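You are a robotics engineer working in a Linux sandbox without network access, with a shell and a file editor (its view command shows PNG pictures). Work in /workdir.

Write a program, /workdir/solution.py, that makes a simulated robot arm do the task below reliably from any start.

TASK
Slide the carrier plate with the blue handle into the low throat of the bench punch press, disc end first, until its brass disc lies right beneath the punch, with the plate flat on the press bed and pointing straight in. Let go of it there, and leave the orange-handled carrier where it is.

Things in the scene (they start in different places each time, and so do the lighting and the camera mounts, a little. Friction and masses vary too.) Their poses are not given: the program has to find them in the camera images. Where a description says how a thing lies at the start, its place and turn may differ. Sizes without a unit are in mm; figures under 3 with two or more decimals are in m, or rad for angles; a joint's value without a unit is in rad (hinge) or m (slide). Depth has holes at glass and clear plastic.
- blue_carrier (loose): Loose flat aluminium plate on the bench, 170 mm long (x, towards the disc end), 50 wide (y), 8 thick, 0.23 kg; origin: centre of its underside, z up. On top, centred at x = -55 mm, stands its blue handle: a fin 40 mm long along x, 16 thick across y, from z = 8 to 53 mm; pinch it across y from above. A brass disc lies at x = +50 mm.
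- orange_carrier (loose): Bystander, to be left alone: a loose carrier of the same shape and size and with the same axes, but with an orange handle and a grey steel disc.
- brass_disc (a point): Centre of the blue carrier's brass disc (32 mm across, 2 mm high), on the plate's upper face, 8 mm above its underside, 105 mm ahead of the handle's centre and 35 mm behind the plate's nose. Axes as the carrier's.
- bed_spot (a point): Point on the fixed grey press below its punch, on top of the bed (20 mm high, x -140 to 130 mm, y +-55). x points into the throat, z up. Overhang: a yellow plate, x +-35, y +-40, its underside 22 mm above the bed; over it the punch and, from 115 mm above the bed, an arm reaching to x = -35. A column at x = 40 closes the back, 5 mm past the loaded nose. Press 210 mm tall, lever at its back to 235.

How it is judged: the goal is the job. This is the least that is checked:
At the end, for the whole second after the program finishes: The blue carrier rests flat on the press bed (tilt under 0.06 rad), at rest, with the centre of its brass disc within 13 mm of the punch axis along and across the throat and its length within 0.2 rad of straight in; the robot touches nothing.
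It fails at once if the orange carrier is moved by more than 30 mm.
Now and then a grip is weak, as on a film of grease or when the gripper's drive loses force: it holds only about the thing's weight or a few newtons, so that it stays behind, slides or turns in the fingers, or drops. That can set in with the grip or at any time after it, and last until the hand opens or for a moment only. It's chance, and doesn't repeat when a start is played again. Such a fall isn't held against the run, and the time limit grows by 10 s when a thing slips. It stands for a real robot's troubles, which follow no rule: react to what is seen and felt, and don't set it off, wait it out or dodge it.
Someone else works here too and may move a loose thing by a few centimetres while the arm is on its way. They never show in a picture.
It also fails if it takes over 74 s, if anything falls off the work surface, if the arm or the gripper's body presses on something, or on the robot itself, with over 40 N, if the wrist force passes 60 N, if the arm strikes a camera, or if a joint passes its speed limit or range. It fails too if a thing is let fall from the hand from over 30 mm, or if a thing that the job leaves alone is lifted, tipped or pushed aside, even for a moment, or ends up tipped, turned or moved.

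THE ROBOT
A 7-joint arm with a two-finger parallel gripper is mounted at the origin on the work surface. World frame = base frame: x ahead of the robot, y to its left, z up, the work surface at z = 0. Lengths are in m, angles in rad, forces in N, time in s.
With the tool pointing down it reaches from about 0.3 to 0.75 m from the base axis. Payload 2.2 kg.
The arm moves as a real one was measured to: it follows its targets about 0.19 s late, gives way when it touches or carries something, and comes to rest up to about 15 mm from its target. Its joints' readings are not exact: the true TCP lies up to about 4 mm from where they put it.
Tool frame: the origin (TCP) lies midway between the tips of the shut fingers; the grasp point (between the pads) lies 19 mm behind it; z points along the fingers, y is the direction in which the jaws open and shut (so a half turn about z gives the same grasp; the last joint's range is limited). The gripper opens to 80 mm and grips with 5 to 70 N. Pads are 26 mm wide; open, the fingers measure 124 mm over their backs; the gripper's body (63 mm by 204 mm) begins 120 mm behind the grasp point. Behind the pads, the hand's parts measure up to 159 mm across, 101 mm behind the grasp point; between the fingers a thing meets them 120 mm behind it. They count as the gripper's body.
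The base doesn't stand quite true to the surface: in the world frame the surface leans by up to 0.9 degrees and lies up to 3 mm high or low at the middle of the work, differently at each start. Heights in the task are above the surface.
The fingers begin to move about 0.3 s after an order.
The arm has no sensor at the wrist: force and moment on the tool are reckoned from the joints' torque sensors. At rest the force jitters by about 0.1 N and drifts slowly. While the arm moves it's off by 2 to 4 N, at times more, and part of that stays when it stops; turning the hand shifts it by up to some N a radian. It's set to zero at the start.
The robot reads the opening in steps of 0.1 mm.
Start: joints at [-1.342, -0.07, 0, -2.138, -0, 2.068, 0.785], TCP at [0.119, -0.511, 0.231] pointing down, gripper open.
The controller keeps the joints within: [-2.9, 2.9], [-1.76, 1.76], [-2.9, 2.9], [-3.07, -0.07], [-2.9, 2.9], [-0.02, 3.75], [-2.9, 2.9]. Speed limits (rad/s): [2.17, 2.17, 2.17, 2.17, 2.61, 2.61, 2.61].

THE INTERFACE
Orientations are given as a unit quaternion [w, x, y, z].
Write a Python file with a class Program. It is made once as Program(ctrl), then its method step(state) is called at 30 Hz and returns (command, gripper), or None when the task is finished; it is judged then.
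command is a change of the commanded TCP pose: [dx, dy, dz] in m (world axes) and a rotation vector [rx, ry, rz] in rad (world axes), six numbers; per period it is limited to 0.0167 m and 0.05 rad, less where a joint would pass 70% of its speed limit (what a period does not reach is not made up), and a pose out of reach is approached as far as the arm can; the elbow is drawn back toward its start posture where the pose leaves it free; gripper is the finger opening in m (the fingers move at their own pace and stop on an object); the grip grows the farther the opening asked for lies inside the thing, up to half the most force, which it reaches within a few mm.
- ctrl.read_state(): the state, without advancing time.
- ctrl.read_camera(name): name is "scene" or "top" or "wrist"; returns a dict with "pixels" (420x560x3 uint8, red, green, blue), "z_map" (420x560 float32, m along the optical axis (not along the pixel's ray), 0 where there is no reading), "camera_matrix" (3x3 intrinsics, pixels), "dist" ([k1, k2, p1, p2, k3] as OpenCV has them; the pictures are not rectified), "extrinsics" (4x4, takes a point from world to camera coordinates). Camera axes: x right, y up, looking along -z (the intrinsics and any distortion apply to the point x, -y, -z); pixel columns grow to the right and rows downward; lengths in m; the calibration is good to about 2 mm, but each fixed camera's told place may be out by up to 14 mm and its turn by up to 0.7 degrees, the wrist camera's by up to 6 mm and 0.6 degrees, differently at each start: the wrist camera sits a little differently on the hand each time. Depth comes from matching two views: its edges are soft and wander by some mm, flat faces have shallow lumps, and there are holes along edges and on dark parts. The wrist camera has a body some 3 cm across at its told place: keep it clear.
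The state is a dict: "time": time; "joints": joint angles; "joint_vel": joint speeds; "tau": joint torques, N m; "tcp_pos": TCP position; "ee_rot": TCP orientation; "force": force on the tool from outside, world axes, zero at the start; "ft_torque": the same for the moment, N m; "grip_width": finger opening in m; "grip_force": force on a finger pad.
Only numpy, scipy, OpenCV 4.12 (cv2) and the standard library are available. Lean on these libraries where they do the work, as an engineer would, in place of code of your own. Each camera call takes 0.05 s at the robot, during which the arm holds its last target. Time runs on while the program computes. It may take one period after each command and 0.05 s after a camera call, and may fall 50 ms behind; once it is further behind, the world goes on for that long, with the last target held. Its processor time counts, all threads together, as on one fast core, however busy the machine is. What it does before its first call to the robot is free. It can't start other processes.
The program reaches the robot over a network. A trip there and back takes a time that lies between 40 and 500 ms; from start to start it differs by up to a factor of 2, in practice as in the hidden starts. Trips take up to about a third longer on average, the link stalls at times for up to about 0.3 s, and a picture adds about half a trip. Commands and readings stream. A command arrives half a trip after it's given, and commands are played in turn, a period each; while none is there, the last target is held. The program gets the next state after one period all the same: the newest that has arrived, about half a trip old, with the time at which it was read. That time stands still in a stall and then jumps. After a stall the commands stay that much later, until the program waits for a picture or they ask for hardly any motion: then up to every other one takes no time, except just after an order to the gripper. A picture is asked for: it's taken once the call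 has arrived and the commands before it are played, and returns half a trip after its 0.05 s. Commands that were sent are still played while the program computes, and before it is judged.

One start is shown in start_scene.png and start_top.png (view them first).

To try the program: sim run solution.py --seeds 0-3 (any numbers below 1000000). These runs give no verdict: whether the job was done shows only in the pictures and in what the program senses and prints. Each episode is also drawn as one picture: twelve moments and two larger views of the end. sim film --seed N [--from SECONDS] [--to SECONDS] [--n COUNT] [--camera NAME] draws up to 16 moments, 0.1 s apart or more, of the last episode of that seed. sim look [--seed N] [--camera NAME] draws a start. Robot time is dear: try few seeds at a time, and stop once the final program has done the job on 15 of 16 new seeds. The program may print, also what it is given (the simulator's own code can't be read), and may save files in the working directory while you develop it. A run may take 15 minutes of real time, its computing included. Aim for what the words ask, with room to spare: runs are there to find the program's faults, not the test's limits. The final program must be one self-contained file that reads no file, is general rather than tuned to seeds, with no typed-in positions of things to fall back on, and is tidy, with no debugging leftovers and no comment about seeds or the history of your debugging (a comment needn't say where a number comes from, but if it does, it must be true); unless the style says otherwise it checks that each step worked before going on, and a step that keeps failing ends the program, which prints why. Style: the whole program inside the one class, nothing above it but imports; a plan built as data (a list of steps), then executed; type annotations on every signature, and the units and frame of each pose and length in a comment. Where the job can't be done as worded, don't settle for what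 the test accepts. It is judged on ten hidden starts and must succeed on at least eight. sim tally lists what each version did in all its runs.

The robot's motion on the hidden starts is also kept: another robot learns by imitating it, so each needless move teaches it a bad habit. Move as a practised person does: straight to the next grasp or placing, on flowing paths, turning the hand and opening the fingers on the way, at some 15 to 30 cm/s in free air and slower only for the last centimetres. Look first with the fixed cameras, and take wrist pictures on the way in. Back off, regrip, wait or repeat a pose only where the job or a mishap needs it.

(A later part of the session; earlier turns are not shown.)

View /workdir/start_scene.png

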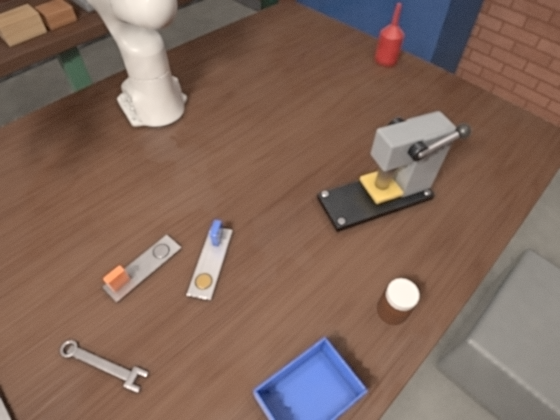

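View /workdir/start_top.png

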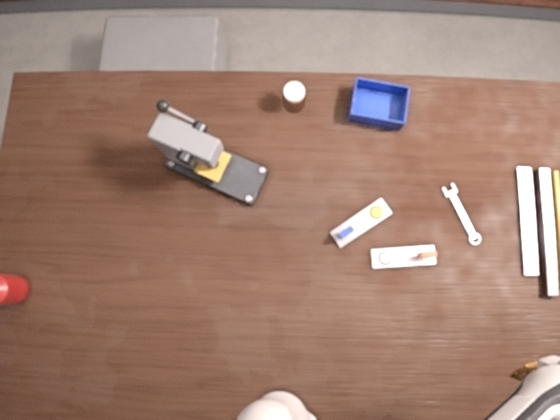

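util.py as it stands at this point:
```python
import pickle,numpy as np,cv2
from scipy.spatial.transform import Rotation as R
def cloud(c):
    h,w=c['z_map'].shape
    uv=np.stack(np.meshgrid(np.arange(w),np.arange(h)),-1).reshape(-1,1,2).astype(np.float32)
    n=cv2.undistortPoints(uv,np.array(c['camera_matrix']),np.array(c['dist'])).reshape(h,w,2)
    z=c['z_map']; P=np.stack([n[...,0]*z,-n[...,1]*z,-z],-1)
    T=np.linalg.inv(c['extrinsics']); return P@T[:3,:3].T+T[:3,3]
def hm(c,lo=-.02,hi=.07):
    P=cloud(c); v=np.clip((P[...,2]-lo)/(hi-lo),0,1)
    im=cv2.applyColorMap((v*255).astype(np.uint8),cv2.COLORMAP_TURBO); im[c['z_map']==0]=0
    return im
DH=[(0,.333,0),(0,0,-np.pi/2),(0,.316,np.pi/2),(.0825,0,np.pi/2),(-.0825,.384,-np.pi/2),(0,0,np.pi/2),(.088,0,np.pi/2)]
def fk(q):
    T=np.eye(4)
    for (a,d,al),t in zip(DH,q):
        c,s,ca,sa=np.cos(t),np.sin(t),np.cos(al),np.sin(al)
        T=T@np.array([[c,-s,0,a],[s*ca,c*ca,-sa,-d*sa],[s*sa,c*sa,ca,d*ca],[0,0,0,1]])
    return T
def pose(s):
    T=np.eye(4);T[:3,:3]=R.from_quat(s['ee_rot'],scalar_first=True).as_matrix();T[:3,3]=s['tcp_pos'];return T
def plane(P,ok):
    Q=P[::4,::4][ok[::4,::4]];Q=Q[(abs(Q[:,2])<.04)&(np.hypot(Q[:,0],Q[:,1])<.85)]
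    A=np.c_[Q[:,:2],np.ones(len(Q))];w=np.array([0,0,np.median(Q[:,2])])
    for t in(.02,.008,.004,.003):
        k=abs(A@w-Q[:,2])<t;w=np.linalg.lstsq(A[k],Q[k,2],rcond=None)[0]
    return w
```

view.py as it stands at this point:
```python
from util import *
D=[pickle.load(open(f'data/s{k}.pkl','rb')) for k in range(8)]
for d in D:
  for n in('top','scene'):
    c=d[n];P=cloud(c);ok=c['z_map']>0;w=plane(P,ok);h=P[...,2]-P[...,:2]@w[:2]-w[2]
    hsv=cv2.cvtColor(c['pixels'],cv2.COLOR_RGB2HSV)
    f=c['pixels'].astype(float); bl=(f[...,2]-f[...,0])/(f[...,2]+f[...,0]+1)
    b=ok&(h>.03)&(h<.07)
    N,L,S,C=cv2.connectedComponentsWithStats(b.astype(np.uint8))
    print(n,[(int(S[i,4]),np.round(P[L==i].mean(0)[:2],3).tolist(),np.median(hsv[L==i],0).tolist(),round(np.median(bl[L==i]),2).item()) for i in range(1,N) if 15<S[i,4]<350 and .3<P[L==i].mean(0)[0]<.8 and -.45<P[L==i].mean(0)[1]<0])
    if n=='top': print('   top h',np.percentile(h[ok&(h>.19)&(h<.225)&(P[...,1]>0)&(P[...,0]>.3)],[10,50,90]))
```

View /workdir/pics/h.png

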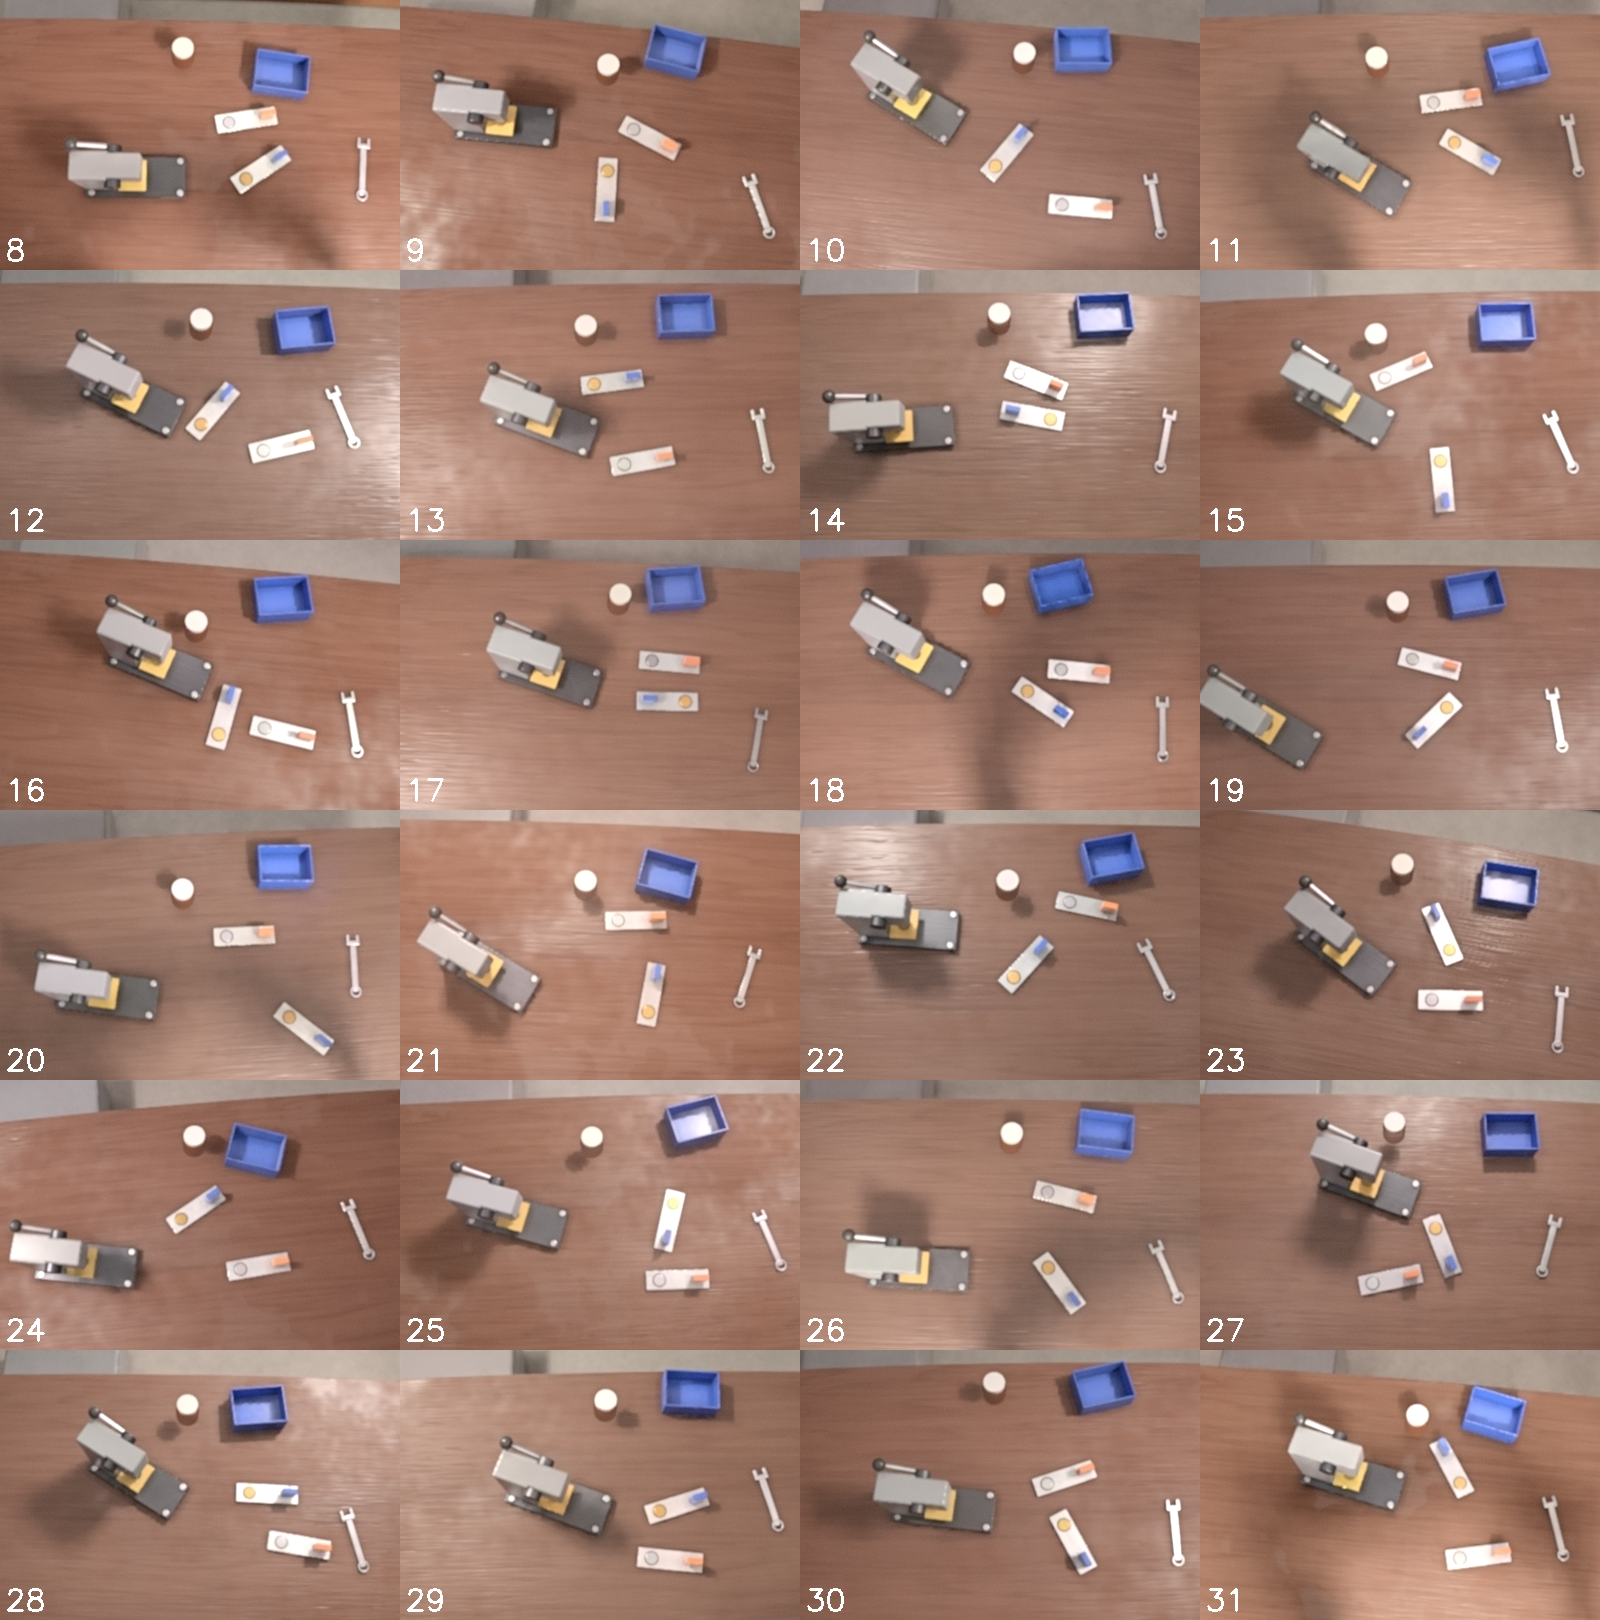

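```bash
cd /workdir; mkdir -p log; cat > probe.py <<'E'
import sys; sys.path.insert(0,'/workdir')
import numpy as np, pickle, cv2
from scipy.spatial.transform import Rotation as R
exec(open('/workdir/util.py').read())
def rot(v): return R.from_euler('ZYX',[v[3],-v[4],np.pi])
def scan(P,h,c,lo,hi,box):
    m=(h>lo)&(h<hi)&(np.linalg.norm(P[...,:2]-c,axis=-1)<.2);Q=P[m][:,:2]-c
    a=np.radians(np.arange(0,360,2));x=Q@np.array([np.cos(a),np.sin(a)]);y=Q@np.array([-np.sin(a),np.cos(a)])
    s=((x>box[0])&(x<box[1])&(abs(y)<box[2])).sum(0).astype(float)
    s=sum(np.roll(s,k) for k in range(-2,3));return a[s.argmax()]
def find(c):
    P=cloud(c);ok=c['z_map']>0;w=plane(P,ok);h=P[...,2]-P[...,:2]@w[:2]-w[2];h[~ok]=-1
    f=c['pixels'].astype(float); bl=(f[...,2]-f[...,0])/(f[...,2]+f[...,0]+1)
    N,L,S,C=cv2.connectedComponentsWithStats(((h>.04)&(h<.07)).astype(np.uint8))
    for i in range(1,N):
        if S[i,4]>25:
            m=L==i
            if np.median(bl[m])>.05 and np.ptp(P[m][:,:2],axis=0).max()<.06: cc=P[m][:,:2].mean(0);break
    return P,h,w,cc,scan(P,h,cc,.004,.014,(.03,.14,.025))
class Program:
    def __init__(s,c): s.c=c;s.g=None;s.log=[];s.pics=[];s.grip=.08
    def step(s,st):
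        s.st=st
        if s.g is None: s.g=s.run()
        r=next(s.g,None)
        if r is None: pickle.dump((s.log,s.pics),open('/workdir/log/probe.pkl','wb'))
        else: s.log.append((st,s.v.copy(),s.grip))
        return r
    def go(s,v,T,dw=0):
        a=s.v.copy();v=np.array(v);n=int(T*30)
        for i in range(1,n+1+int(dw*30)):
            u=min(i/n,1);u=u*u*(3-2*u);b=a+(v-a)*u
            d=np.r_[b[:3]-s.v[:3],(rot(b)*rot(s.v).inv()).as_rotvec()];s.v=b
            yield d,s.grip
    def pic(s):
        c=s.c.read_camera('wrist');s.pics.append((c,s.c.read_state()));return c
    def run(s):
        s.v=np.r_[s.st['tcp_pos'],-1.342,0]
        P,h,w,cc,yaw=find(s.c.read_camera('top'))
        m=(h>.195)&(h<.22)&(P[...,1]>0)&(P[...,0]>.33);Q=P[m][:,:2];mu=Q.mean(0)
        py=scan(P,h,mu,.015,.025,(-.19,-.08,.055));ax=np.array([np.cos(py),np.sin(py)]);spot=mu+ax*(np.percentile((Q-mu)@ax,1)+.035)
        print(cc,yaw,spot,py)
        L=.35;s.grip=.06
        yield from s.go([*(cc-.03*np.array([np.cos(yaw),np.sin(yaw)])),.11,yaw,L],3.5,1.)
        P,h,w,cc,yaw=find(s.pic());z=cc@w[:2]+w[2];print(cc,yaw,w)
        e=s.v[:3]-s.st['tcp_pos'];print(e)
        g=np.r_[cc+.004*np.array([np.cos(yaw),np.sin(yaw)]),z+.018]
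        yield from s.go([*(g+e),yaw,L],1.2,.6)
        e=s.v[:3]-s.st['tcp_pos'];print(e)
        yield from s.go([*(g+e),yaw,L],.3,.7)
        s.pic();s.grip=0.
        yield from s.go(s.v,.1,1.2)
        s.pic()
        yield from s.go(s.v+[0,0,.08,0,0],.8,.8)
        s.pic()
        yield from s.go([*(spot-.21*ax),.09,py,L],2,.8)
        s.pic()
        yield from s.go([*(spot-.2*ax),.06,py,L],.6,.8)
        s.pic()
        yield from s.go([*(spot-.195*ax),.03,py,L],2,.8)
        s.pic()
E
sim run probe.py --seeds 11
```

```text
seed 11: ran (21.7 s, 0.08 s of it while the program computed)
  peaks (forces smoothed over 0.04 s; joint_speed as a share of its limit): {'wrist_N': 3.22, 'joint_speed': 0.37}
  printed:
    [ 0.49286578 -0.25049949] 1.0471975511965976 [0.46166818 0.10318578] 1.0122909661567112
    [ 0.50714651 -0.26351838] 1.0122909661567112 [ 0.00741503 -0.01702338 -0.01386621]
    [0.00570685 0.00137457 0.00160435]
    [ 0.01021479 -0.00169505 -0.00059133]
seed 11 drawn, picture: /workdir/pics/film_9_11.png
1 run
```

```bash
cd /workdir; cat > view.py <<'E'
from util import *
np.set_printoptions(precision=3,suppress=True,linewidth=200)
log,pics=pickle.load(open('log/probe.pkl','rb'))
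for i,(s,v,g) in enumerate(log):
    if i%6==0:
        e=R.from_quat(s['ee_rot'],scalar_first=True)*R.from_euler('ZYX',[v[3],-v[4],np.pi]).inv()
        print(i,round(s['time'],2),v[:3],np.round((s['tcp_pos']-v[:3])*1e3,1),np.round(np.degrees(e.as_rotvec()),1),np.round(s['force'],1),np.round(s['ft_torque'],2),round(s['grip_width'],4),round(s['grip_force'],1),np.round(s['joints'],2) if i%30==0 else '')
im=[c['pixels'][...,::-1] for c,s in pics]+[hm(pics[0][0]),hm(pics[-1][0])]
cv2.imwrite('pics/h.png',np.vstack([np.hstack(im[i*3:i*3+3]) for i in range(3)]))
E
python3 view.py
```

View /workdir/pics/h.png

View /workdir/pics/film_9_11.png

```text
0 0.0 [ 0.119 -0.511  0.232] [-0.1 -0.1  0. ] [-0. -0. -0.] [0. 0. 0.] [ 0.   -0.01 -0.  ] 0.0805 0.0 [-1.34 -0.07  0.   -2.14  0.    2.07  0.78]
6 0.35 [ 0.124 -0.508  0.23 ] [-4.6 -3.   1.6] [ 0.2  0.  -1.7] [-0.  0. -0.] [-0.01  0.01  0.  ] 0.0805 0.0 
12 0.64 [ 0.134 -0.501  0.226] [-15.1  -9.9   5.1] [ 0.8  0.2 -5.8] [-0.1 -0.1  0.1] [-0. -0. -0.] 0.0805 0.0 
18 0.82 [ 0.15  -0.491  0.221] [-29.3 -19.5  10.1] [  1.6   0.6 -11.5] [-1.  -1.5  0.7] [-0.03  0.01 -0.08] 0.0728 0.0 
24 1.04 [ 0.17  -0.478  0.214] [-39.7 -27.5  12.3] [  2.8   1.3 -16. ] [-2.  -1.9  1.6] [-0.06 -0.04 -0.15] 0.0602 0.0 
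30 1.18 [ 0.194 -0.462  0.206] [-53.6 -38.6  15.8] [  3.5   2.2 -21.6] [-1.8 -0.9  2.2] [-0.12 -0.08 -0.11] 0.06 0.0 [-1.31 -0.08  0.02 -2.17  0.    2.1   0.71]
36 1.4 [ 0.221 -0.444  0.197] [-61.4 -45.   17.8] [  3.4   3.3 -24.4] [-1.1 -1.5  1.5] [-0.02 -0.04 -0.1 ] 0.06 0.0 
42 1.64 [ 0.25  -0.425  0.187] [-64.2 -46.8  18.6] [  2.7   4.4 -25. ] [-1.7 -2.8  2.6] [ 0.04 -0.05 -0.18] 0.06 0.0 
48 1.78 [ 0.281 -0.406  0.177] [-75.9 -54.3  22.7] [  2.5   5.3 -29.6] [-1.5 -0.6  1.4] [ 0.05  0.03 -0.07] 0.06 0.0 
54 2.02 [ 0.311 -0.386  0.166] [-72.5 -51.2  21.6] [  1.6   5.5 -28.5] [-0.7 -1.3  1. ] [ 0.09  0.15 -0.07] 0.06 0.0 
60 2.19 [ 0.342 -0.366  0.156] [-78.2 -53.9  23.7] [  0.8   5.9 -30.6] [ 0.6 -0.6  1.9] [ 0.03  0.16 -0.03] 0.06 0.0 [-1.1  -0.17  0.06 -2.41  0.11  2.33  0.06]
66 2.44 [ 0.371 -0.346  0.146] [-70.9 -44.6  23.9] [ -0.3   5.2 -27.2] [-0.1  0.   2.6] [ 0.02  0.26 -0.01] 0.06 0.0 
72 2.58 [ 0.398 -0.329  0.137] [-77.8 -46.2  28.5] [ -1.1   5.3 -29.3] [-0.9 -1.9  1.4] [ 0.03  0.35 -0.07] 0.06 0.0 
78 2.84 [ 0.423 -0.313  0.129] [-69.3 -33.   22.7] [ -1.8   4.3 -24. ] [ 0.4 -0.9  1.9] [-0.05  0.46 -0.05] 0.06 0.0 
84 3.04 [ 0.444 -0.299  0.122] [-64.4 -29.7  20.2] [ -2.6   3.4 -21.5] [-0.8  1.   1. ] [-0.26  0.47  0.05] 0.06 0.0 
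90 3.23 [ 0.46  -0.288  0.116] [-57.2 -28.1  17.5] [ -3.3   2.5 -19.1] [-1.4 -1.   0.9] [-0.3   0.43  0.02] 0.06 0.0 [-0.85 -0.02  0.08 -2.38  0.38  2.39 -0.86]
96 3.44 [ 0.472 -0.28   0.112] [-44.6 -20.7  12.6] [ -3.1   1.9 -14.2] [0.7 1.  1.7] [-0.42  0.45  0.  ] 0.06 0.0 
102 3.63 [ 0.477 -0.277  0.11 ] [-32.6 -13.8   8.1] [-2.7  1.5 -9.6] [-0.5 -0.7  0.9] [-0.47  0.41  0.01] 0.06 0.0 
108 3.72 [ 0.478 -0.276  0.11 ] [-26.4 -10.2   5.9] [-2.4  1.3 -7.4] [-0.9  0.5  0.7] [-0.55  0.37  0.05] 0.06 0.0 
114 4.04 [ 0.478 -0.276  0.11 ] [-9.1 -1.5 -0.5] [-1.5  0.7 -1.6] [-0.   0.2  2.7] [-0.51  0.33  0.01] 0.06 0.0 
120 4.22 [ 0.478 -0.276  0.11 ] [-6.4 -1.4 -1.9] [-1.3  0.6 -0.9] [-0.9  0.4  3.3] [-0.55  0.34  0.04] 0.06 0.0 [-0.8   0.19  0.13 -2.17  0.4   2.28 -1.19]
126 4.38 [ 0.478 -0.276  0.11 ] [-5.9 -1.5 -1.8] [-1.3  0.5 -0.7] [-0.9  0.1  2.8] [-0.55  0.34  0.02] 0.06 0.0 
132 4.63 [ 0.478 -0.276  0.11 ] [-5.8 -1.5 -1.6] [-1.3  0.5 -0.6] [-0.4  0.4  2.7] [-0.56  0.36  0.01] 0.06 0.0 
138 5.4 [ 0.479 -0.276  0.107] [-6.6 -1.3  1.7] [-1.3  0.5 -0.5] [0.  0.1 2.2] [-0.59  0.37 -0.01] 0.06 0.0 
144 5.6 [ 0.485 -0.273  0.092] [-12.3  -4.   16.5] [-1.3  0.5 -0.1] [-0.2 -0.   2.2] [-0.58  0.38 -0.01] 0.06 0.0 
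150 5.8 [ 0.493 -0.269  0.07 ] [-20.8  -6.1  35.9] [-1.1  0.7  0.4] [ 1.3 -1.1  3.3] [-0.53  0.4  -0.08] 0.06 0.0 [-0.79  0.2   0.13 -2.17  0.4   2.27 -1.19]
156 6.0 [ 0.503 -0.265  0.046] [-27.7  -5.4  48.4] [-0.6  1.   1. ] [ 1.2 -0.   4.6] [-0.51  0.41 -0.07] 0.06 0.0 
162 6.19 [ 0.51  -0.261  0.026] [-28.8  -5.1  48.3] [-0.5  1.1  1.1] [-0.4  1.5  3.5] [-0.6   0.34  0.02] 0.06 0.0 
168 6.4 [ 0.515 -0.259  0.015] [-24.4  -2.4  34.2] [-0.5  1.2  1.1] [ 0.9 -0.3  3.3] [-0.54  0.38 -0.04] 0.06 0.0 
174 6.59 [ 0.515 -0.259  0.014] [-17.4   1.   15.2] [-0.4  1.2  0.9] [0.1 1.2 3. ] [-0.58  0.35  0.  ] 0.06 0.0 
180 6.78 [ 0.515 -0.259  0.014] [-12.8   2.6   3.3] [-0.4  1.2  0.8] [-0.5  1.1  0.9] [-0.68  0.34  0.02] 0.06 0.0 [-0.74  0.4   0.15 -2.13  0.44  2.45 -1.19]
186 6.99 [ 0.515 -0.259  0.014] [-10.7   2.1   0.2] [-0.3  1.2  0.8] [0.1 2.2 0.3] [-0.76  0.38  0.02] 0.06 0.0 
192 7.19 [ 0.517 -0.26   0.013] [-11.6   2.7   1.9] [-0.4  1.1  0.8] [-1.1  2.6  0.4] [-0.78  0.34  0.06] 0.06 0.0 
198 7.39 [ 0.519 -0.262  0.012] [-14.    4.8   3.3] [-0.4  1.1  0.8] [-0.8  2.5  0.6] [-0.76  0.35  0.04] 0.06 0.0 
204 7.58 [ 0.519 -0.262  0.012] [-12.9   4.4   3.5] [-0.4  1.   0.8] [-1.1  1.7  0.4] [-0.72  0.37  0.05] 0.06 0.0 
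210 7.78 [ 0.519 -0.262  0.012] [-10.    2.7   2.8] [-0.4  0.8  0.8] [-0.4  1.2  0.6] [-0.71  0.36  0.01] 0.06 0.0 [-0.74  0.42  0.15 -2.11  0.44  2.45 -1.19]
216 8.0 [ 0.519 -0.262  0.012] [-9.1  2.5  1.7] [-0.4  0.8  0.8] [-0.5  0.9  0.8] [-0.71  0.38  0.02] 0.06 0.0 
222 8.57 [ 0.519 -0.262  0.012] [-8.5  3.   1.7] [-0.3  0.8  0.8] [-0.1  0.2  0.4] [-0.69  0.38 -0.01] 0.06 0.0 
228 8.75 [ 0.519 -0.262  0.012] [-8.5  3.   1.7] [-0.3  0.8  0.8] [0.  0.3 0.3] [-0.7   0.39  0.  ] 0.06 0.0 
234 8.96 [ 0.519 -0.262  0.012] [-8.4  3.2  1.7] [-0.3  0.8  0.8] [-0.3 -0.   0.3] [-0.68  0.38 -0.  ] 0.0596 0.0 
240 9.17 [ 0.519 -0.262  0.012] [-8.3  3.4  1.8] [-0.3  0.8  0.9] [-0.3 -0.3  0.6] [-0.66  0.38 -0.  ] 0.0418 0.0 [-0.74  0.43  0.15 -2.1   0.44  2.45 -1.19]
246 9.37 [ 0.519 -0.262  0.012] [-8.2  3.6  1.8] [-0.3  0.8  0.9] [-0.9  0.   0.8] [-0.6   0.47  0.02] 0.0218 0.0 
252 9.55 [ 0.519 -0.262  0.012] [-7.8  3.5  1.9] [-0.3  0.8  0.9] [-1.   0.1  0.8] [-0.69  0.37  0.06] 0.0144 34.9 
258 9.77 [ 0.519 -0.262  0.012] [-7.7  3.5  1.5] [-0.3  0.8  0.9] [-1.   0.1  0.6] [-0.71  0.4   0.07] 0.0144 34.9 
264 10.3 [ 0.519 -0.262  0.028] [ -7.7   3.5 -14.5] [-0.3  0.7  0.9] [-1.  -0.   0.8] [-0.7   0.42  0.09] 0.0144 34.9 
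270 10.51 [ 0.519 -0.262  0.057] [ -7.6   3.5 -43. ] [-0.3  0.7  0.9] [-0.9  0.2 -0.5] [-0.78  0.48  0.08] 0.0144 34.9 [-0.74  0.43  0.15 -2.1   0.44  2.45 -1.19]
276 10.7 [ 0.519 -0.262  0.083] [ -4.4   1.3 -65.8] [-0.5  0.4  0.9] [ 0.4 -0.2 -3.3] [-1.07  0.63 -0.03] 0.0144 34.9 
282 10.91 [ 0.519 -0.262  0.092] [  1.6  -0.2 -53.1] [-0.5 -0.2  0.7] [ 0.7 -0.2 -4. ] [-1.07  0.63 -0.03] 0.0144 34.9 
288 11.1 [ 0.519 -0.262  0.092] [  5.1   0.4 -24.2] [-0.3 -0.8  0.5] [ 0.8  0.4 -2.8] [-1.04  0.63 -0.05] 0.0144 34.9 
294 11.3 [ 0.519 -0.262  0.092] [ 6.   1.5 -7.6] [-0.2 -1.1  0.4] [ 1.9 -0.5 -2.2] [-0.97  0.67 -0.09] 0.0144 34.9 
300 11.52 [ 0.519 -0.262  0.092] [ 5.7  1.9 -6.3] [-0.1 -1.1  0.4] [ 2.5 -0.6 -2.9] [-0.99  0.74 -0.12] 0.0144 34.9 [-0.75  0.31  0.15 -2.08  0.44  2.33 -1.15]
306 11.7 [ 0.519 -0.262  0.092] [ 5.5  1.5 -6.3] [-0.1 -1.1  0.4] [ 2.4 -0.3 -2.7] [-1.01  0.73 -0.13] 0.0144 34.9 
312 12.28 [ 0.513 -0.255  0.092] [11.2 -5.9 -6.4] [-0.1 -1.   0.3] [ 2.7 -0.2 -2.3] [-0.99  0.75 -0.14] 0.0144 34.9 
318 12.44 [ 0.499 -0.239  0.092] [ 25.2 -21.3  -6.2] [-0.1 -1.   0.3] [ 3.2 -0.1 -2.2] [-0.99  0.74 -0.15] 0.0144 34.9 
324 12.67 [ 0.479 -0.217  0.091] [ 41.3 -40.6  -8.3] [ 0.1 -0.7  0.4] [ 3.2 -1.4 -3. ] [-1.05  0.65 -0.18] 0.0144 34.9 
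330 12.87 [ 0.456 -0.192  0.091] [ 50.3 -55.  -10.9] [0.5 0.3 0.6] [ 2.6 -0.9 -1.4] [-1.06  0.62 -0.14] 0.0144 34.9 [-0.74  0.27  0.15 -2.14  0.44  2.33 -1.15]
336 13.03 [ 0.431 -0.164  0.091] [ 59.1 -66.4 -10.9] [0.6 1.1 1. ] [ 2.5 -1.  -0.9] [-0.97  0.64 -0.12] 0.0144 34.9 
342 13.25 [ 0.406 -0.136  0.091] [ 62.3 -67.3 -10.1] [0.8 1.5 0.6] [ 1.1 -1.2 -1.5] [-1.01  0.54 -0.08] 0.0144 34.9 
348 13.46 [ 0.383 -0.111  0.09 ] [ 61.4 -65.5  -9.6] [0.8 1.8 0.5] [ 2.8  0.4 -1.5] [-1.01  0.6  -0.12] 0.0144 34.9 
354 13.68 [ 0.365 -0.091  0.09 ] [ 55.2 -58.9  -9.4] [1.  1.9 0.4] [ 2.6 -1.4 -2.1] [-1.    0.6  -0.14] 0.0144 34.9 
360 13.84 [ 0.354 -0.079  0.09 ] [ 46.7 -49.   -9.6] [1.  2.  0.4] [ 1.1 -0.4 -2.7] [-1.03  0.58 -0.06] 0.0144 34.9 [-0.64 -0.1   0.17 -2.63  0.58  2.43 -1.17]
366 14.07 [ 0.35  -0.075  0.09 ] [ 25.3 -25.9  -9.1] [0.9 2.  0.8] [ 2.1 -1.  -0.2] [-0.87  0.61 -0.1 ] 0.0144 34.9 
372 14.27 [ 0.35  -0.075  0.09 ] [ 8.4 -9.5 -8.4] [0.6 1.9 1.3] [ 2.4  1.  -0.2] [-0.92  0.63 -0.1 ] 0.0144 34.9 
378 14.47 [ 0.35  -0.075  0.09 ] [-1.4 -1.7 -7.2] [0.2 1.6 1.6] [ 1.2 -0.2 -0.6] [-0.88  0.59 -0.05] 0.0144 34.9 
384 14.67 [ 0.35  -0.075  0.09 ] [-3.4 -1.3 -6. ] [0.1 1.3 1.5] [ 2.  -0.5 -0.3] [-0.91  0.6  -0.09] 0.0144 34.9 
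390 14.87 [ 0.35  -0.075  0.09 ] [-3.2 -1.7 -5.4] [0.1 1.2 1.4] [ 2.1 -0.  -0.2] [-0.91  0.59 -0.1 ] 0.0144 34.9 [-0.55 -0.33  0.16 -2.86  0.64  2.45 -1.17]
396 15.57 [ 0.352 -0.072  0.08 ] [-4.4 -3.9  4.6] [0.2 1.1 1.4] [ 1.7 -0.1  0.2] [-0.91  0.57 -0.08] 0.0144 34.9 
402 15.78 [ 0.355 -0.068  0.066] [-6.9 -8.1 18.6] [0.1 1.  1.4] [ 1.7 -0.9  0.6] [-0.87  0.57 -0.09] 0.0144 34.9 
408 15.97 [ 0.356 -0.066  0.06 ] [-7.  -7.3 20.2] [-0.2  0.7  1. ] [ 0.4 -0.1  1. ] [-0.88  0.55 -0.03] 0.0144 34.9 
414 16.15 [ 0.356 -0.066  0.06 ] [-5.7 -2.  10.7] [-0.3  0.7  0.4] [ 1.2 -0.2  0.8] [-0.83  0.58 -0.07] 0.0144 34.9 
420 16.37 [ 0.356 -0.066  0.06 ] [-6.3  1.3  0.3] [-0.2  1.2  0.3] [2.7 0.7 0. ] [-0.89  0.63 -0.1 ] 0.0144 34.9 [-0.47 -0.26  0.13 -2.88  0.71  2.56 -1.18]
426 16.57 [ 0.356 -0.066  0.06 ] [-7.1  0.6 -1.8] [-0.2  1.3  0.2] [ 1.9  1.  -0.6] [-0.97  0.61 -0.08] 0.0144 34.9 
432 16.77 [ 0.356 -0.066  0.06 ] [-6.9  0.4 -1.6] [-0.1  1.2  0.1] [ 1.5  0.9 -0.7] [-0.95  0.6  -0.07] 0.0144 34.9 
438 17.3 [ 0.356 -0.066  0.059] [-6.4  0.6 -0.2] [-0.1  1.1  0.1] [ 0.9  0.4 -1.2] [-0.97  0.57 -0.05] 0.0144 34.9 
444 17.48 [ 0.356 -0.066  0.056] [-6.6  0.3  2.3] [-0.1  1.1  0.1] [ 1.1  0.5 -1.5] [-0.99  0.59 -0.05] 0.0144 34.9 
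450 17.68 [ 0.356 -0.065  0.053] [-6.5 -0.3  5.7] [-0.1  1.1  0.1] [ 1.9  0.3 -1.8] [-0.98  0.62 -0.08] 0.0144 34.9 [-0.44 -0.25  0.11 -2.88  0.71  2.57 -1.18]
456 17.89 [ 0.357 -0.065  0.049] [-6.5 -0.6  8. ] [-0.2  1.   0.1] [ 1.4  0.2 -1.1] [-0.95  0.59 -0.07] 0.0144 34.9 
462 18.06 [ 0.357 -0.064  0.044] [-6.7 -0.6  9.8] [-0.1  1.   0.1] [ 1.9 -0.1 -1.3] [-0.94  0.61 -0.11] 0.0144 34.9 
468 18.27 [ 0.357 -0.064  0.04 ] [-7.1 -0.4  9.8] [-0.1  1.   0.1] [ 2.4  0.  -1.2] [-0.94  0.63 -0.12] 0.0144 34.9 
474 18.5 [ 0.358 -0.063  0.036] [-7.5 -0.1  9. ] [-0.1  1.   0.1] [ 1.7 -0.  -0.3] [-0.92  0.59 -0.08] 0.0144 34.9 
480 18.7 [ 0.358 -0.063  0.033] [-8.1  0.4  7.8] [-0.1  1.   0.2] [ 2.1  0.1 -0.7] [-0.94  0.61 -0.1 ] 0.0144 34.9 [-0.39 -0.19  0.08 -2.88  0.78  2.63 -1.24]
486 18.9 [ 0.358 -0.062  0.031] [-9.   0.8  6. ] [-0.1  1.1  0.2] [1.5 0.9 0.5] [-0.91  0.61 -0.07] 0.0144 34.9 
492 19.08 [ 0.358 -0.062  0.03 ] [-9.3  1.1  4.1] [-0.1  1.   0.2] [1.1 1.  0.5] [-0.91  0.56 -0.05] 0.0144 34.9 
498 19.3 [ 0.358 -0.062  0.03 ] [-9.4  1.7  1.5] [-0.1  1.   0.2] [1.8 1.1 1.1] [-0.79  0.53 -0.07] 0.0144 34.9 
504 19.49 [ 0.358 -0.062  0.03 ] [-8.4  1.9  1.2] [0.  0.9 0.2] [1.1 1.4 1.4] [-0.78  0.51 -0.02] 0.0144 34.9 
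510 19.7 [ 0.358 -0.062  0.03 ] [-8.   2.   1.1] [0.  0.9 0.2] [1.1 1.1 1. ] [-0.77  0.52 -0.03] 0.0144 34.9 [-0.36 -0.15  0.06 -2.88  0.82  2.66 -1.27]
```

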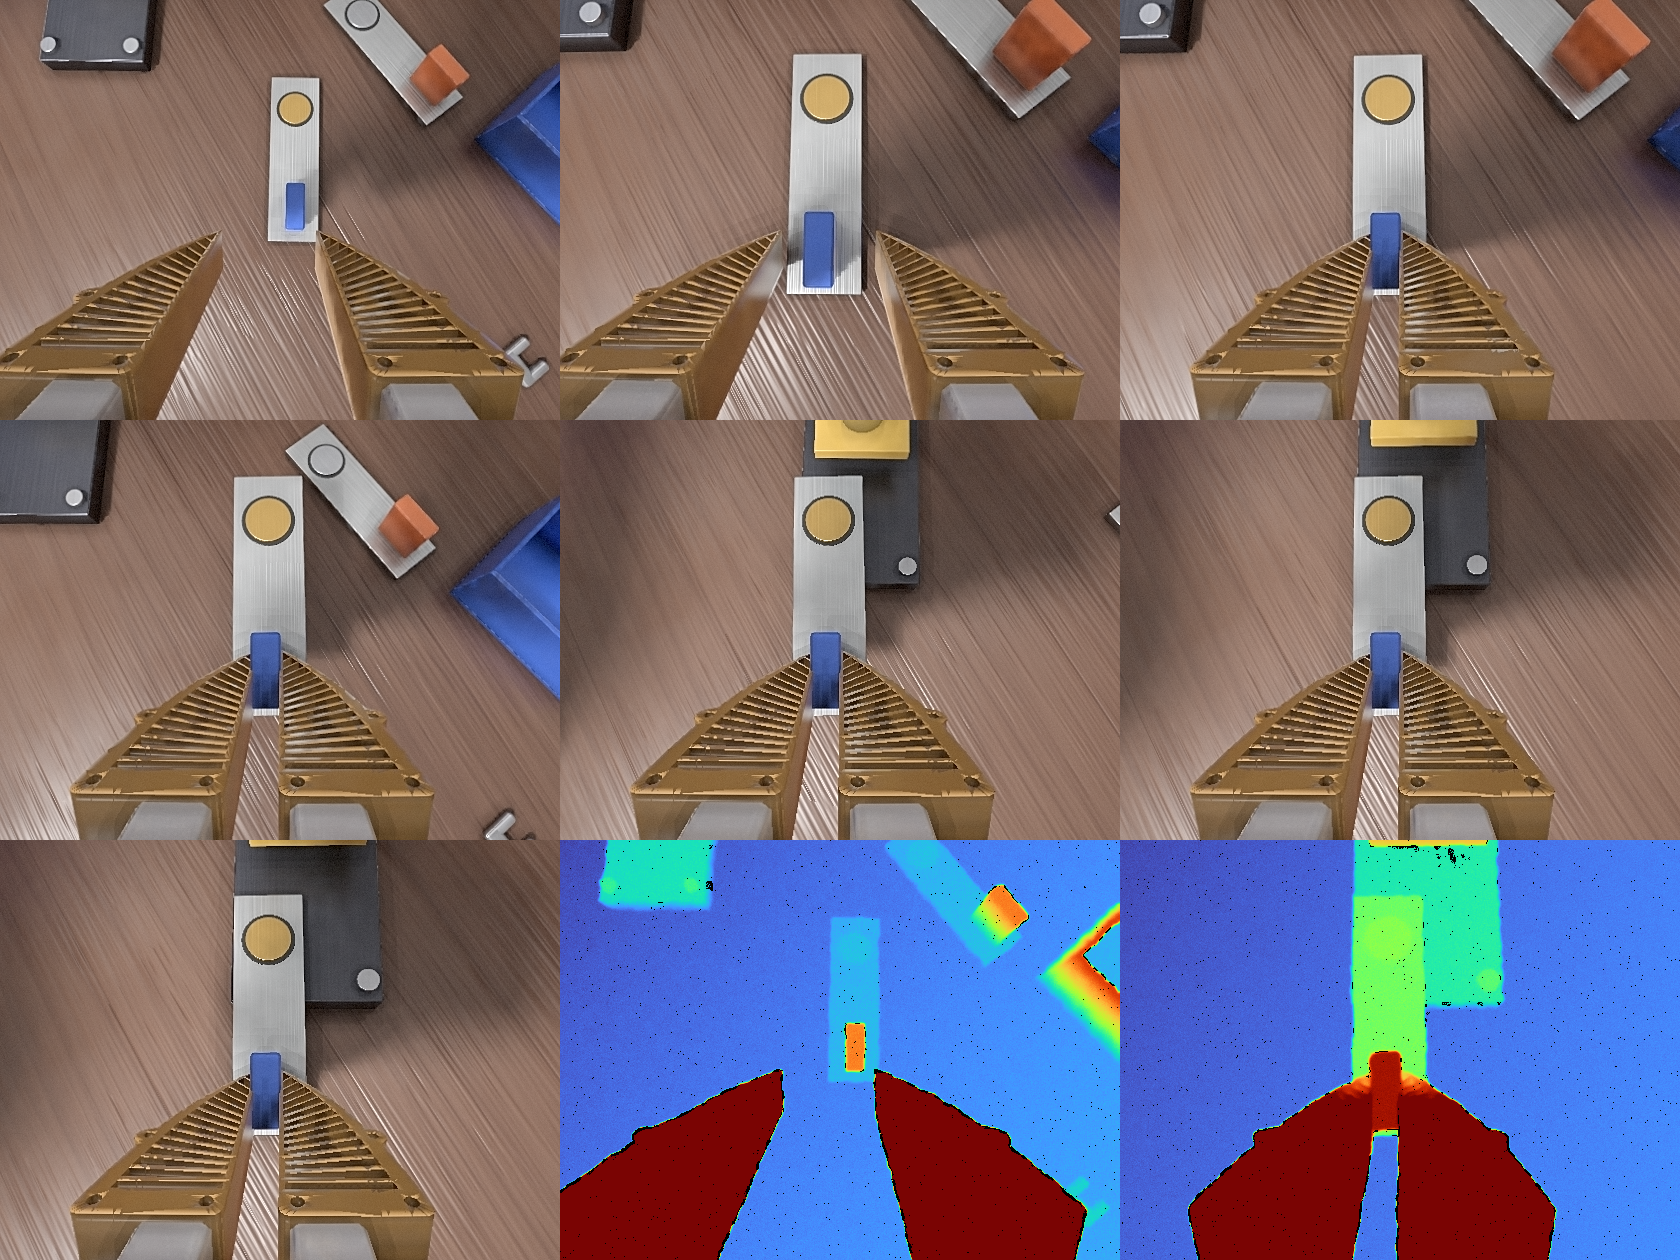

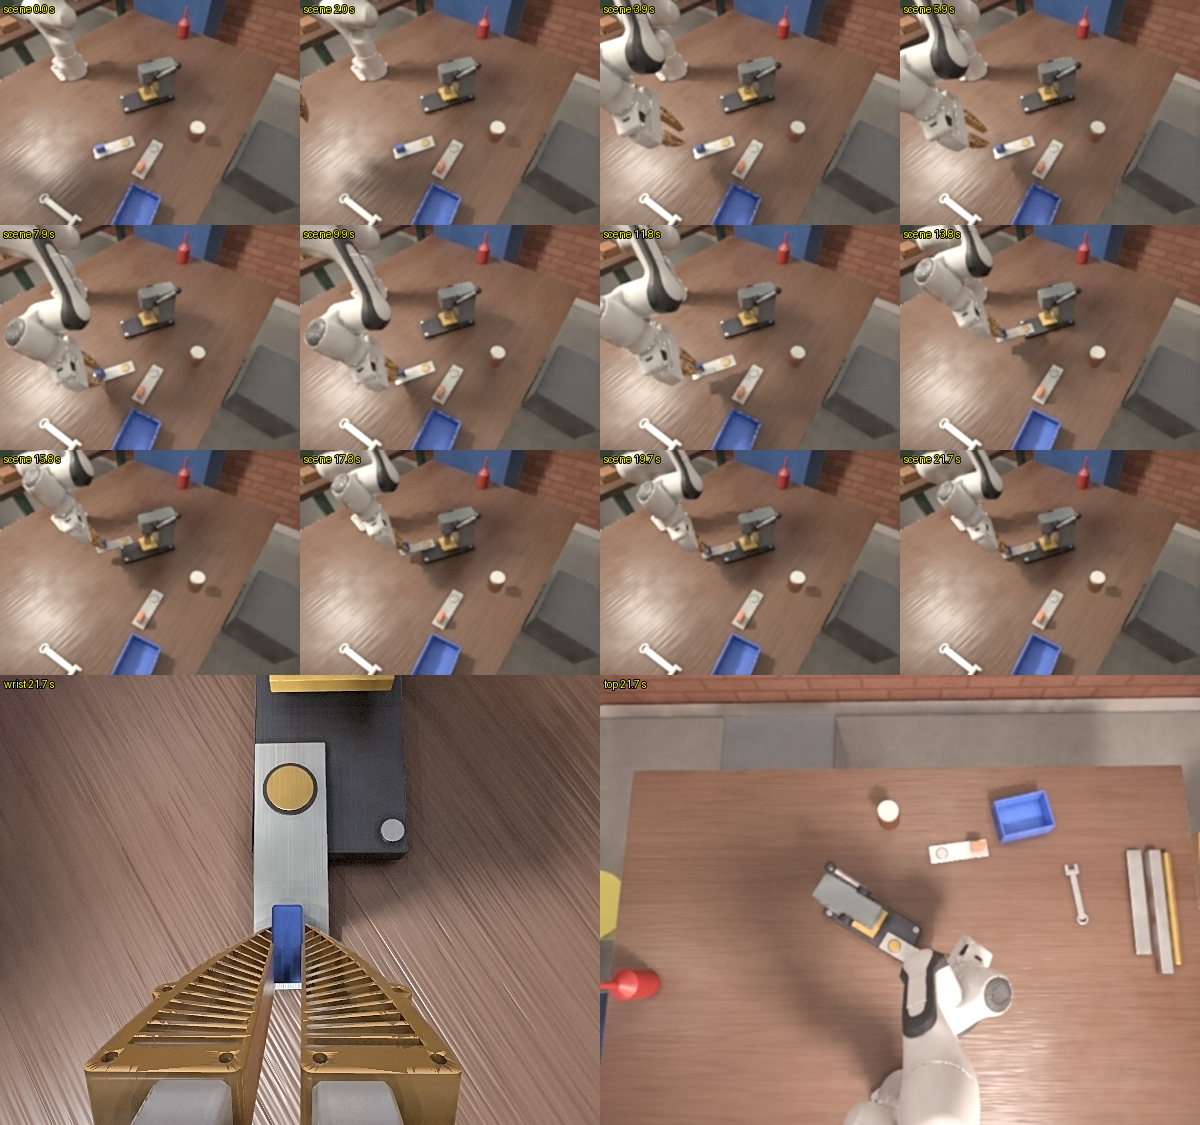

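```bash
cd /workdir; cp log/probe.pkl log/probe1.pkl; python3 - <<'E'
s=open('probe.py').read()
s=s[:s.index('    def run(s):')]+'''    def run(s):
        s.v=np.r_[s.st['tcp_pos'],-1.342,0]
        yield from s.go([.6,-.2,.16,3.1,.2],4.,.3)
        yield from s.go([.6,-.2,.16,3.75,.2],1.5,1.)
        yield from s.go([.72,-.28,.12,2.9,.06],2,1.)
'''
open('probe.py','w').write(s)
E
sim run probe.py --seeds 2; sed -i '/^im=/,$d; s/i%30==0/i%6==0/; s/,np.round(s\[.ft_torque.\],2),round(s\[.grip_width.\],4),round(s\[.grip_force.\],1)//' view.py; python3 view.py
cat > v2.py <<'E'
from util import *
np.set_printoptions(precision=4,suppress=True,linewidth=200)
log,pics=pickle.load(open('log/probe1.pkl','rb'))
for c,s in pics:
    P=cloud(c);print((np.linalg.inv(pose(s))@np.linalg.inv(c['extrinsics']))[:3,3],plane(P,c['z_map']>0),s['tcp_pos'])
for k in range(8):
    d=pickle.load(open(f'data/s{k}.pkl','rb'));c=d['wrist'];P=cloud(c);T=np.linalg.inv(pose(d['st']));Q=P@T[:3,:3].T+T[:3,3]
    m=(c['z_map']>0)&(c['z_map']<.23);m=cv2.erode(m.astype(np.uint8),np.ones((3,3)))>0;Q=Q[m];Q=Q[Q[:,2]>-.04]
    l,r=Q[Q[:,1]<0],Q[Q[:,1]>0]
    print(np.percentile(Q[:,2],99).round(4),np.percentile(Q[:,0],90).round(4),np.percentile(l[:,1],85).round(4),np.percentile(r[:,1],15).round(4),plane(P,c['z_map']>0))
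E
python3 v2.py
```

```text
seed 2: ran (11.27 s)
  peaks (forces smoothed over 0.04 s; joint_speed as a share of its limit): {'wrist_N': 0.44, 'joint_speed': 0.46}
seed 2 drawn, picture: /workdir/pics/film_10_2.png
1 run
0 0.0 [ 0.119 -0.511  0.232] [-0.1 -0.1  0. ] [-0. -0. -0.] [0. 0. 0.] [-1.34 -0.07  0.   -2.14 -0.    2.07  0.79]
6 0.03 [ 0.124 -0.508  0.231] [-4.7 -3.1  0.7] [ 0.1  0.  -2.5] [-0.3 -0.2  0. ] [-1.34 -0.07  0.   -2.14 -0.    2.07  0.78]
12 0.33 [ 0.135 -0.501  0.229] [-15.7 -10.2   2.3] [ 0.3  0.1 -8.3] [ 0.1 -0.2 -0.1] [-1.34 -0.07  0.   -2.14 -0.    2.07  0.78]
18 0.53 [ 0.151 -0.49   0.227] [-30.2 -20.3   4.6] [  0.7   0.3 -16.4] [-0.9 -1.   1.1] [-1.34 -0.07  0.   -2.14 -0.    2.07  0.78]
24 0.72 [ 0.173 -0.476  0.224] [-43.3 -29.9   5.4] [  1.3   0.8 -23.8] [-0.9 -1.5  0.5] [-1.33 -0.07  0.01 -2.14 -0.    2.07  0.72]
30 0.93 [ 0.199 -0.46   0.22 ] [-53.6 -37.7   5.4] [  1.8   1.6 -29.7] [-2.1 -2.6 -0.7] [-1.31 -0.08  0.02 -2.16  0.    2.07  0.62]
36 1.12 [ 0.228 -0.441  0.215] [-64.3 -45.5   6.9] [  1.6   2.4 -35.3] [-2.1 -3.4  1.5] [-1.28 -0.09  0.03 -2.19 -0.    2.09  0.49]
42 1.33 [ 0.26  -0.42   0.211] [-72.6 -50.7   8.3] [  0.9   3.2 -39. ] [-1.6 -0.8 -0.2] [-1.24 -0.12  0.04 -2.23  0.    2.11  0.31]
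48 1.54 [ 0.294 -0.398  0.206] [-77.5 -53.5   9.2] [  0.2   3.6 -41.6] [-1.3 -1.8  0.4] [-1.18 -0.14  0.06 -2.26  0.02  2.13  0.1 ]
54 1.73 [ 0.33  -0.375  0.2  ] [-83.1 -56.3  10.2] [ -0.6   3.6 -44.7] [-2.9  0.9 -1.1] [-1.13 -0.14  0.06 -2.28  0.04  2.15 -0.12]
60 1.94 [ 0.366 -0.352  0.195] [-85.1 -55.5  11.5] [ -1.4   3.3 -46. ] [-1.8  0.3  0.1] [-1.07 -0.14  0.07 -2.29  0.06  2.16 -0.37]
66 2.12 [ 0.401 -0.329  0.19 ] [-91.  -55.4  15.1] [ -2.4   2.7 -49.3] [-2.4 -0.6  0.3] [-1.01 -0.14  0.09 -2.29  0.08  2.16 -0.59]
72 2.33 [ 0.436 -0.306  0.184] [-93.3 -50.   13.9] [ -3.2   1.8 -50. ] [-2.7  0.1  1.1] [-0.95 -0.12  0.1  -2.29  0.1   2.16 -0.83]
78 2.53 [ 0.47  -0.284  0.179] [-91.1 -50.2  13. ] [ -4.    0.3 -50.6] [-3.   1.4 -1.8] [-0.89 -0.08  0.13 -2.25  0.1   2.16 -1.05]
84 2.7 [ 0.501 -0.264  0.175] [-91.8 -51.2  12.9] [ -4.   -0.8 -52.9] [-2.6 -1.4  2.1] [-0.85 -0.02  0.15 -2.2   0.1   2.14 -1.23]
90 2.93 [ 0.529 -0.246  0.171] [-77.4 -39.2  11.9] [ -2.4  -1.7 -48.2] [-3.3 -0.2 -1.7] [-0.79  0.06  0.19 -2.1   0.1   2.09 -1.49]
96 3.12 [ 0.554 -0.23   0.167] [-70.7 -32.9  11.4] [ -1.6  -2.1 -45.1] [-3.4 -1.1 -0.6] [-0.75  0.14  0.21 -2.01  0.08  2.04 -1.68]
102 3.33 [ 0.574 -0.217  0.164] [-60.7 -25.6   9.3] [ -1.1  -2.2 -39.4] [-2.4 -1.7  0.5] [-0.7   0.22  0.24 -1.9   0.03  1.99 -1.86]
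108 3.53 [ 0.589 -0.207  0.162] [-50.  -18.5   7. ] [ -0.7  -2.  -33.4] [-2.9 -2.8  0.7] [-0.65  0.3   0.26 -1.81 -0.02  1.95 -2.02]
114 3.71 [ 0.598 -0.202  0.16 ] [-39.7 -12.1   4.8] [ -0.5  -1.8 -27.8] [-3.5 -1.8  0.3] [-0.61  0.36  0.26 -1.73 -0.06  1.91 -2.14]
120 3.93 [ 0.6  -0.2   0.16] [-22.3  -1.5   1.5] [ -0.3  -1.5 -18.7] [-3.  -1.4  1.2] [-0.56  0.42  0.26 -1.65 -0.1   1.88 -2.26]
126 4.13 [ 0.6  -0.2   0.16] [-9.7  6.5 -0.8] [ -0.   -1.2 -12.6] [-2.3 -2.4  1.4] [-0.53  0.46  0.26 -1.59 -0.12  1.86 -2.33]
132 4.33 [ 0.6  -0.2   0.16] [-3.5  9.1 -2.2] [  0.1  -1.1 -10.7] [-1.3 -1.4  1.4] [-0.51  0.48  0.25 -1.57 -0.13  1.85 -2.37]
138 4.51 [ 0.6  -0.2   0.16] [-2.7  6.5 -2.6] [ -0.1  -1.  -13.9] [-0.7  1.   1.9] [-0.49  0.48  0.23 -1.56 -0.13  1.84 -2.39]
144 4.72 [ 0.6  -0.2   0.16] [-2.8  3.7 -2.5] [ -0.4  -1.  -19.4] [0.3 0.8 2.2] [-0.48  0.48  0.21 -1.56 -0.13  1.84 -2.4 ]
150 4.94 [ 0.6  -0.2   0.16] [-2.6  4.4 -3. ] [ -0.2  -0.9 -23.8] [-0.1 -0.9  1.9] [-0.46  0.48  0.2  -1.56 -0.13  1.84 -2.45]
156 5.13 [ 0.6  -0.2   0.16] [-1.8  6.9 -3.3] [  0.4  -0.8 -26.5] [-1.1 -2.   0.4] [-0.45  0.48  0.19 -1.56 -0.13  1.84 -2.52]
162 5.31 [ 0.6  -0.2   0.16] [-1.4  7.4 -3.3] [  0.6  -0.5 -27.2] [-2.1 -1.8  0.7] [-0.44  0.48  0.19 -1.56 -0.14  1.84 -2.61]
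168 5.54 [ 0.6  -0.2   0.16] [-0.9  6.1 -3. ] [  0.6  -0.1 -23.3] [-3.5 -1.2  0.6] [-0.43  0.48  0.19 -1.56 -0.17  1.84 -2.73]
174 5.71 [ 0.6  -0.2   0.16] [ 0.7  4.8 -2.7] [  0.4   0.1 -18.9] [-2.1 -2.2  1.2] [-0.43  0.48  0.2  -1.56 -0.19  1.85 -2.81]
180 5.91 [ 0.6  -0.2   0.16] [ 0.3  7.1 -2.2] [  0.    0.3 -13.2] [-1.7 -1.1  0.8] [-0.52  0.48  0.32 -1.57 -0.27  1.85 -2.86]
186 6.13 [ 0.6  -0.2   0.16] [-2.8  4.7  0.9] [  0.2   0.1 -10.1] [-0.6  0.  -0.2] [-0.63  0.48  0.45 -1.6  -0.33  1.85 -2.88]
192 6.34 [ 0.6  -0.2   0.16] [-3.5  3.8  1.6] [ 0.2  0.  -9.6] [ 0.6 -0.8 -0.5] [-0.65  0.48  0.47 -1.6  -0.34  1.85 -2.88]
198 6.5 [ 0.6  -0.2   0.16] [-3.3  5.2  1.4] [ 0.2  0.  -9.5] [-0.9 -1.7 -0.8] [-0.65  0.48  0.48 -1.6  -0.34  1.85 -2.88]
204 6.73 [ 0.6  -0.2   0.16] [-3.4  5.4  1.4] [ 0.2  0.  -9.4] [-0.9 -1.9 -0.3] [-0.65  0.48  0.48 -1.6  -0.34  1.85 -2.88]
210 6.93 [ 0.605 -0.203  0.158] [-7.9  8.4  2.9] [ 0.1  0.3 -7.6] [-0.7 -1.8 -0.2] [-0.65  0.48  0.48 -1.6  -0.34  1.85 -2.88]
216 7.14 [ 0.614 -0.21   0.155] [-17.9  14.9   6.1] [-0.2  0.9 -3.6] [-0.5 -1.1  0. ] [-0.65  0.48  0.48 -1.6  -0.34  1.85 -2.88]
222 7.31 [ 0.628 -0.219  0.151] [-31.7  22.2   9.3] [-0.5  1.7  1.6] [-2.1 -0.3  1. ] [-0.65  0.49  0.48 -1.6  -0.34  1.85 -2.87]
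228 7.53 [ 0.645 -0.23   0.145] [-40.4  23.8  11.8] [-0.9  2.   4.5] [-2.8 -0.6  0.2] [-0.66  0.52  0.47 -1.56 -0.34  1.85 -2.82]
234 7.74 [ 0.663 -0.242  0.139] [-43.6  21.1  12.8] [-1.3  1.9  6. ] [-2.1 -0.2 -0.1] [-0.65  0.57  0.45 -1.49 -0.34  1.85 -2.75]
240 7.93 [ 0.681 -0.254  0.133] [-44.3  18.4  12.1] [-1.5  1.9  6.8] [-2.9 -1.5  0.8] [-0.63  0.62  0.42 -1.41 -0.33  1.85 -2.67]
246 8.13 [ 0.697 -0.264  0.128] [-42.2  17.4  10.4] [-1.2  1.7  6.3] [-3.7  0.1  1.3] [-0.59  0.69  0.36 -1.32 -0.3   1.85 -2.59]
252 8.34 [ 0.709 -0.273  0.124] [-37.3  14.9   8.8] [-0.8  1.5  4.2] [-3.1 -0.6 -0.2] [-0.55  0.75  0.31 -1.21 -0.25  1.83 -2.5 ]
258 8.52 [ 0.718 -0.278  0.121] [-32.2  12.    7.1] [-0.5  1.2  2.1] [-2.7 -1.  -0.1] [-0.53  0.81  0.27 -1.12 -0.22  1.82 -2.44]
264 8.74 [ 0.72 -0.28  0.12] [-20.    4.6   3. ] [-0.4  0.6 -2.6] [-2.7 -0.9 -0.7] [-0.5   0.88  0.22 -1.   -0.19  1.8  -2.37]
270 8.93 [ 0.72 -0.28  0.12] [-11.2  -0.2  -0.3] [-0.4  0.1 -5.7] [-1.2 -0.4 -0.5] [-0.48  0.92  0.2  -0.92 -0.17  1.78 -2.33]
276 9.12 [ 0.72 -0.28  0.12] [-6.4 -1.7 -2.1] [-0.3 -0.2 -6.7] [-2.5 -0.6 -0.1] [-0.46  0.95  0.18 -0.88 -0.15  1.77 -2.32]
282 9.32 [ 0.72 -0.28  0.12] [-4.7 -1.7 -2. ] [-0.3 -0.3 -7. ] [-3.5 -1.4 -0.6] [-0.45  0.96  0.16 -0.87 -0.14  1.76 -2.32]
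288 9.5 [ 0.72 -0.28  0.12] [-4.2 -1.7 -1.4] [-0.3 -0.3 -7.2] [-3.3 -1.4 -0.4] [-0.45  0.96  0.15 -0.86 -0.13  1.76 -2.32]
[ 0.0646  0.008  -0.1853] [ 0.0074 -0.017  -0.0139] [ 0.4725 -0.2772  0.1084]
[ 0.0645  0.008  -0.1852] [ 0.0086 -0.0163 -0.0137] [ 0.511  -0.2588  0.0135]
[ 0.0647  0.008  -0.1852] [ 0.0086 -0.0162 -0.0136] [ 0.5118 -0.2583  0.0137]
[ 0.0649  0.0081 -0.1852] [ 0.008  -0.0163 -0.0137] [ 0.5244 -0.2606  0.0854]
[ 0.0646  0.0081 -0.1852] [ 0.0076 -0.0158 -0.0119] [ 0.3478 -0.076   0.0846]
[ 0.0646  0.008  -0.1851] [ 0.0083 -0.0155 -0.0118] [ 0.3493 -0.0657  0.0586]
[ 0.0647  0.008  -0.1852] [ 0.0086 -0.0148 -0.0117] [ 0.3505 -0.0601  0.0311]
-0.0041 0.0074 -0.0389 0.0412 [-0.0074 -0.0007 -0.0057]
-0.006 0.0088 -0.038 0.0416 [0.0014 0.0022 0.0028]
-0.0055 0.0097 -0.0439 0.0359 [-0.0168 -0.0077  0.0082]
-0.0085 0.0124 -0.0395 0.0399 [ 0.0129 -0.0021 -0.008 ]
-0.0058 0.0113 -0.0414 0.0382 [-0.0023  0.0074 -0.0011]
-0.0013 0.0162 -0.0385 0.0416 [-0.0065  0.0025 -0.0074]
-0.0078 0.0118 -0.038 0.0418 [-0.0142 -0.0034  0.0122]
-0.0018 0.0135 -0.0397 0.0401 [-0.0136 -0.0091  0.003 ]
```

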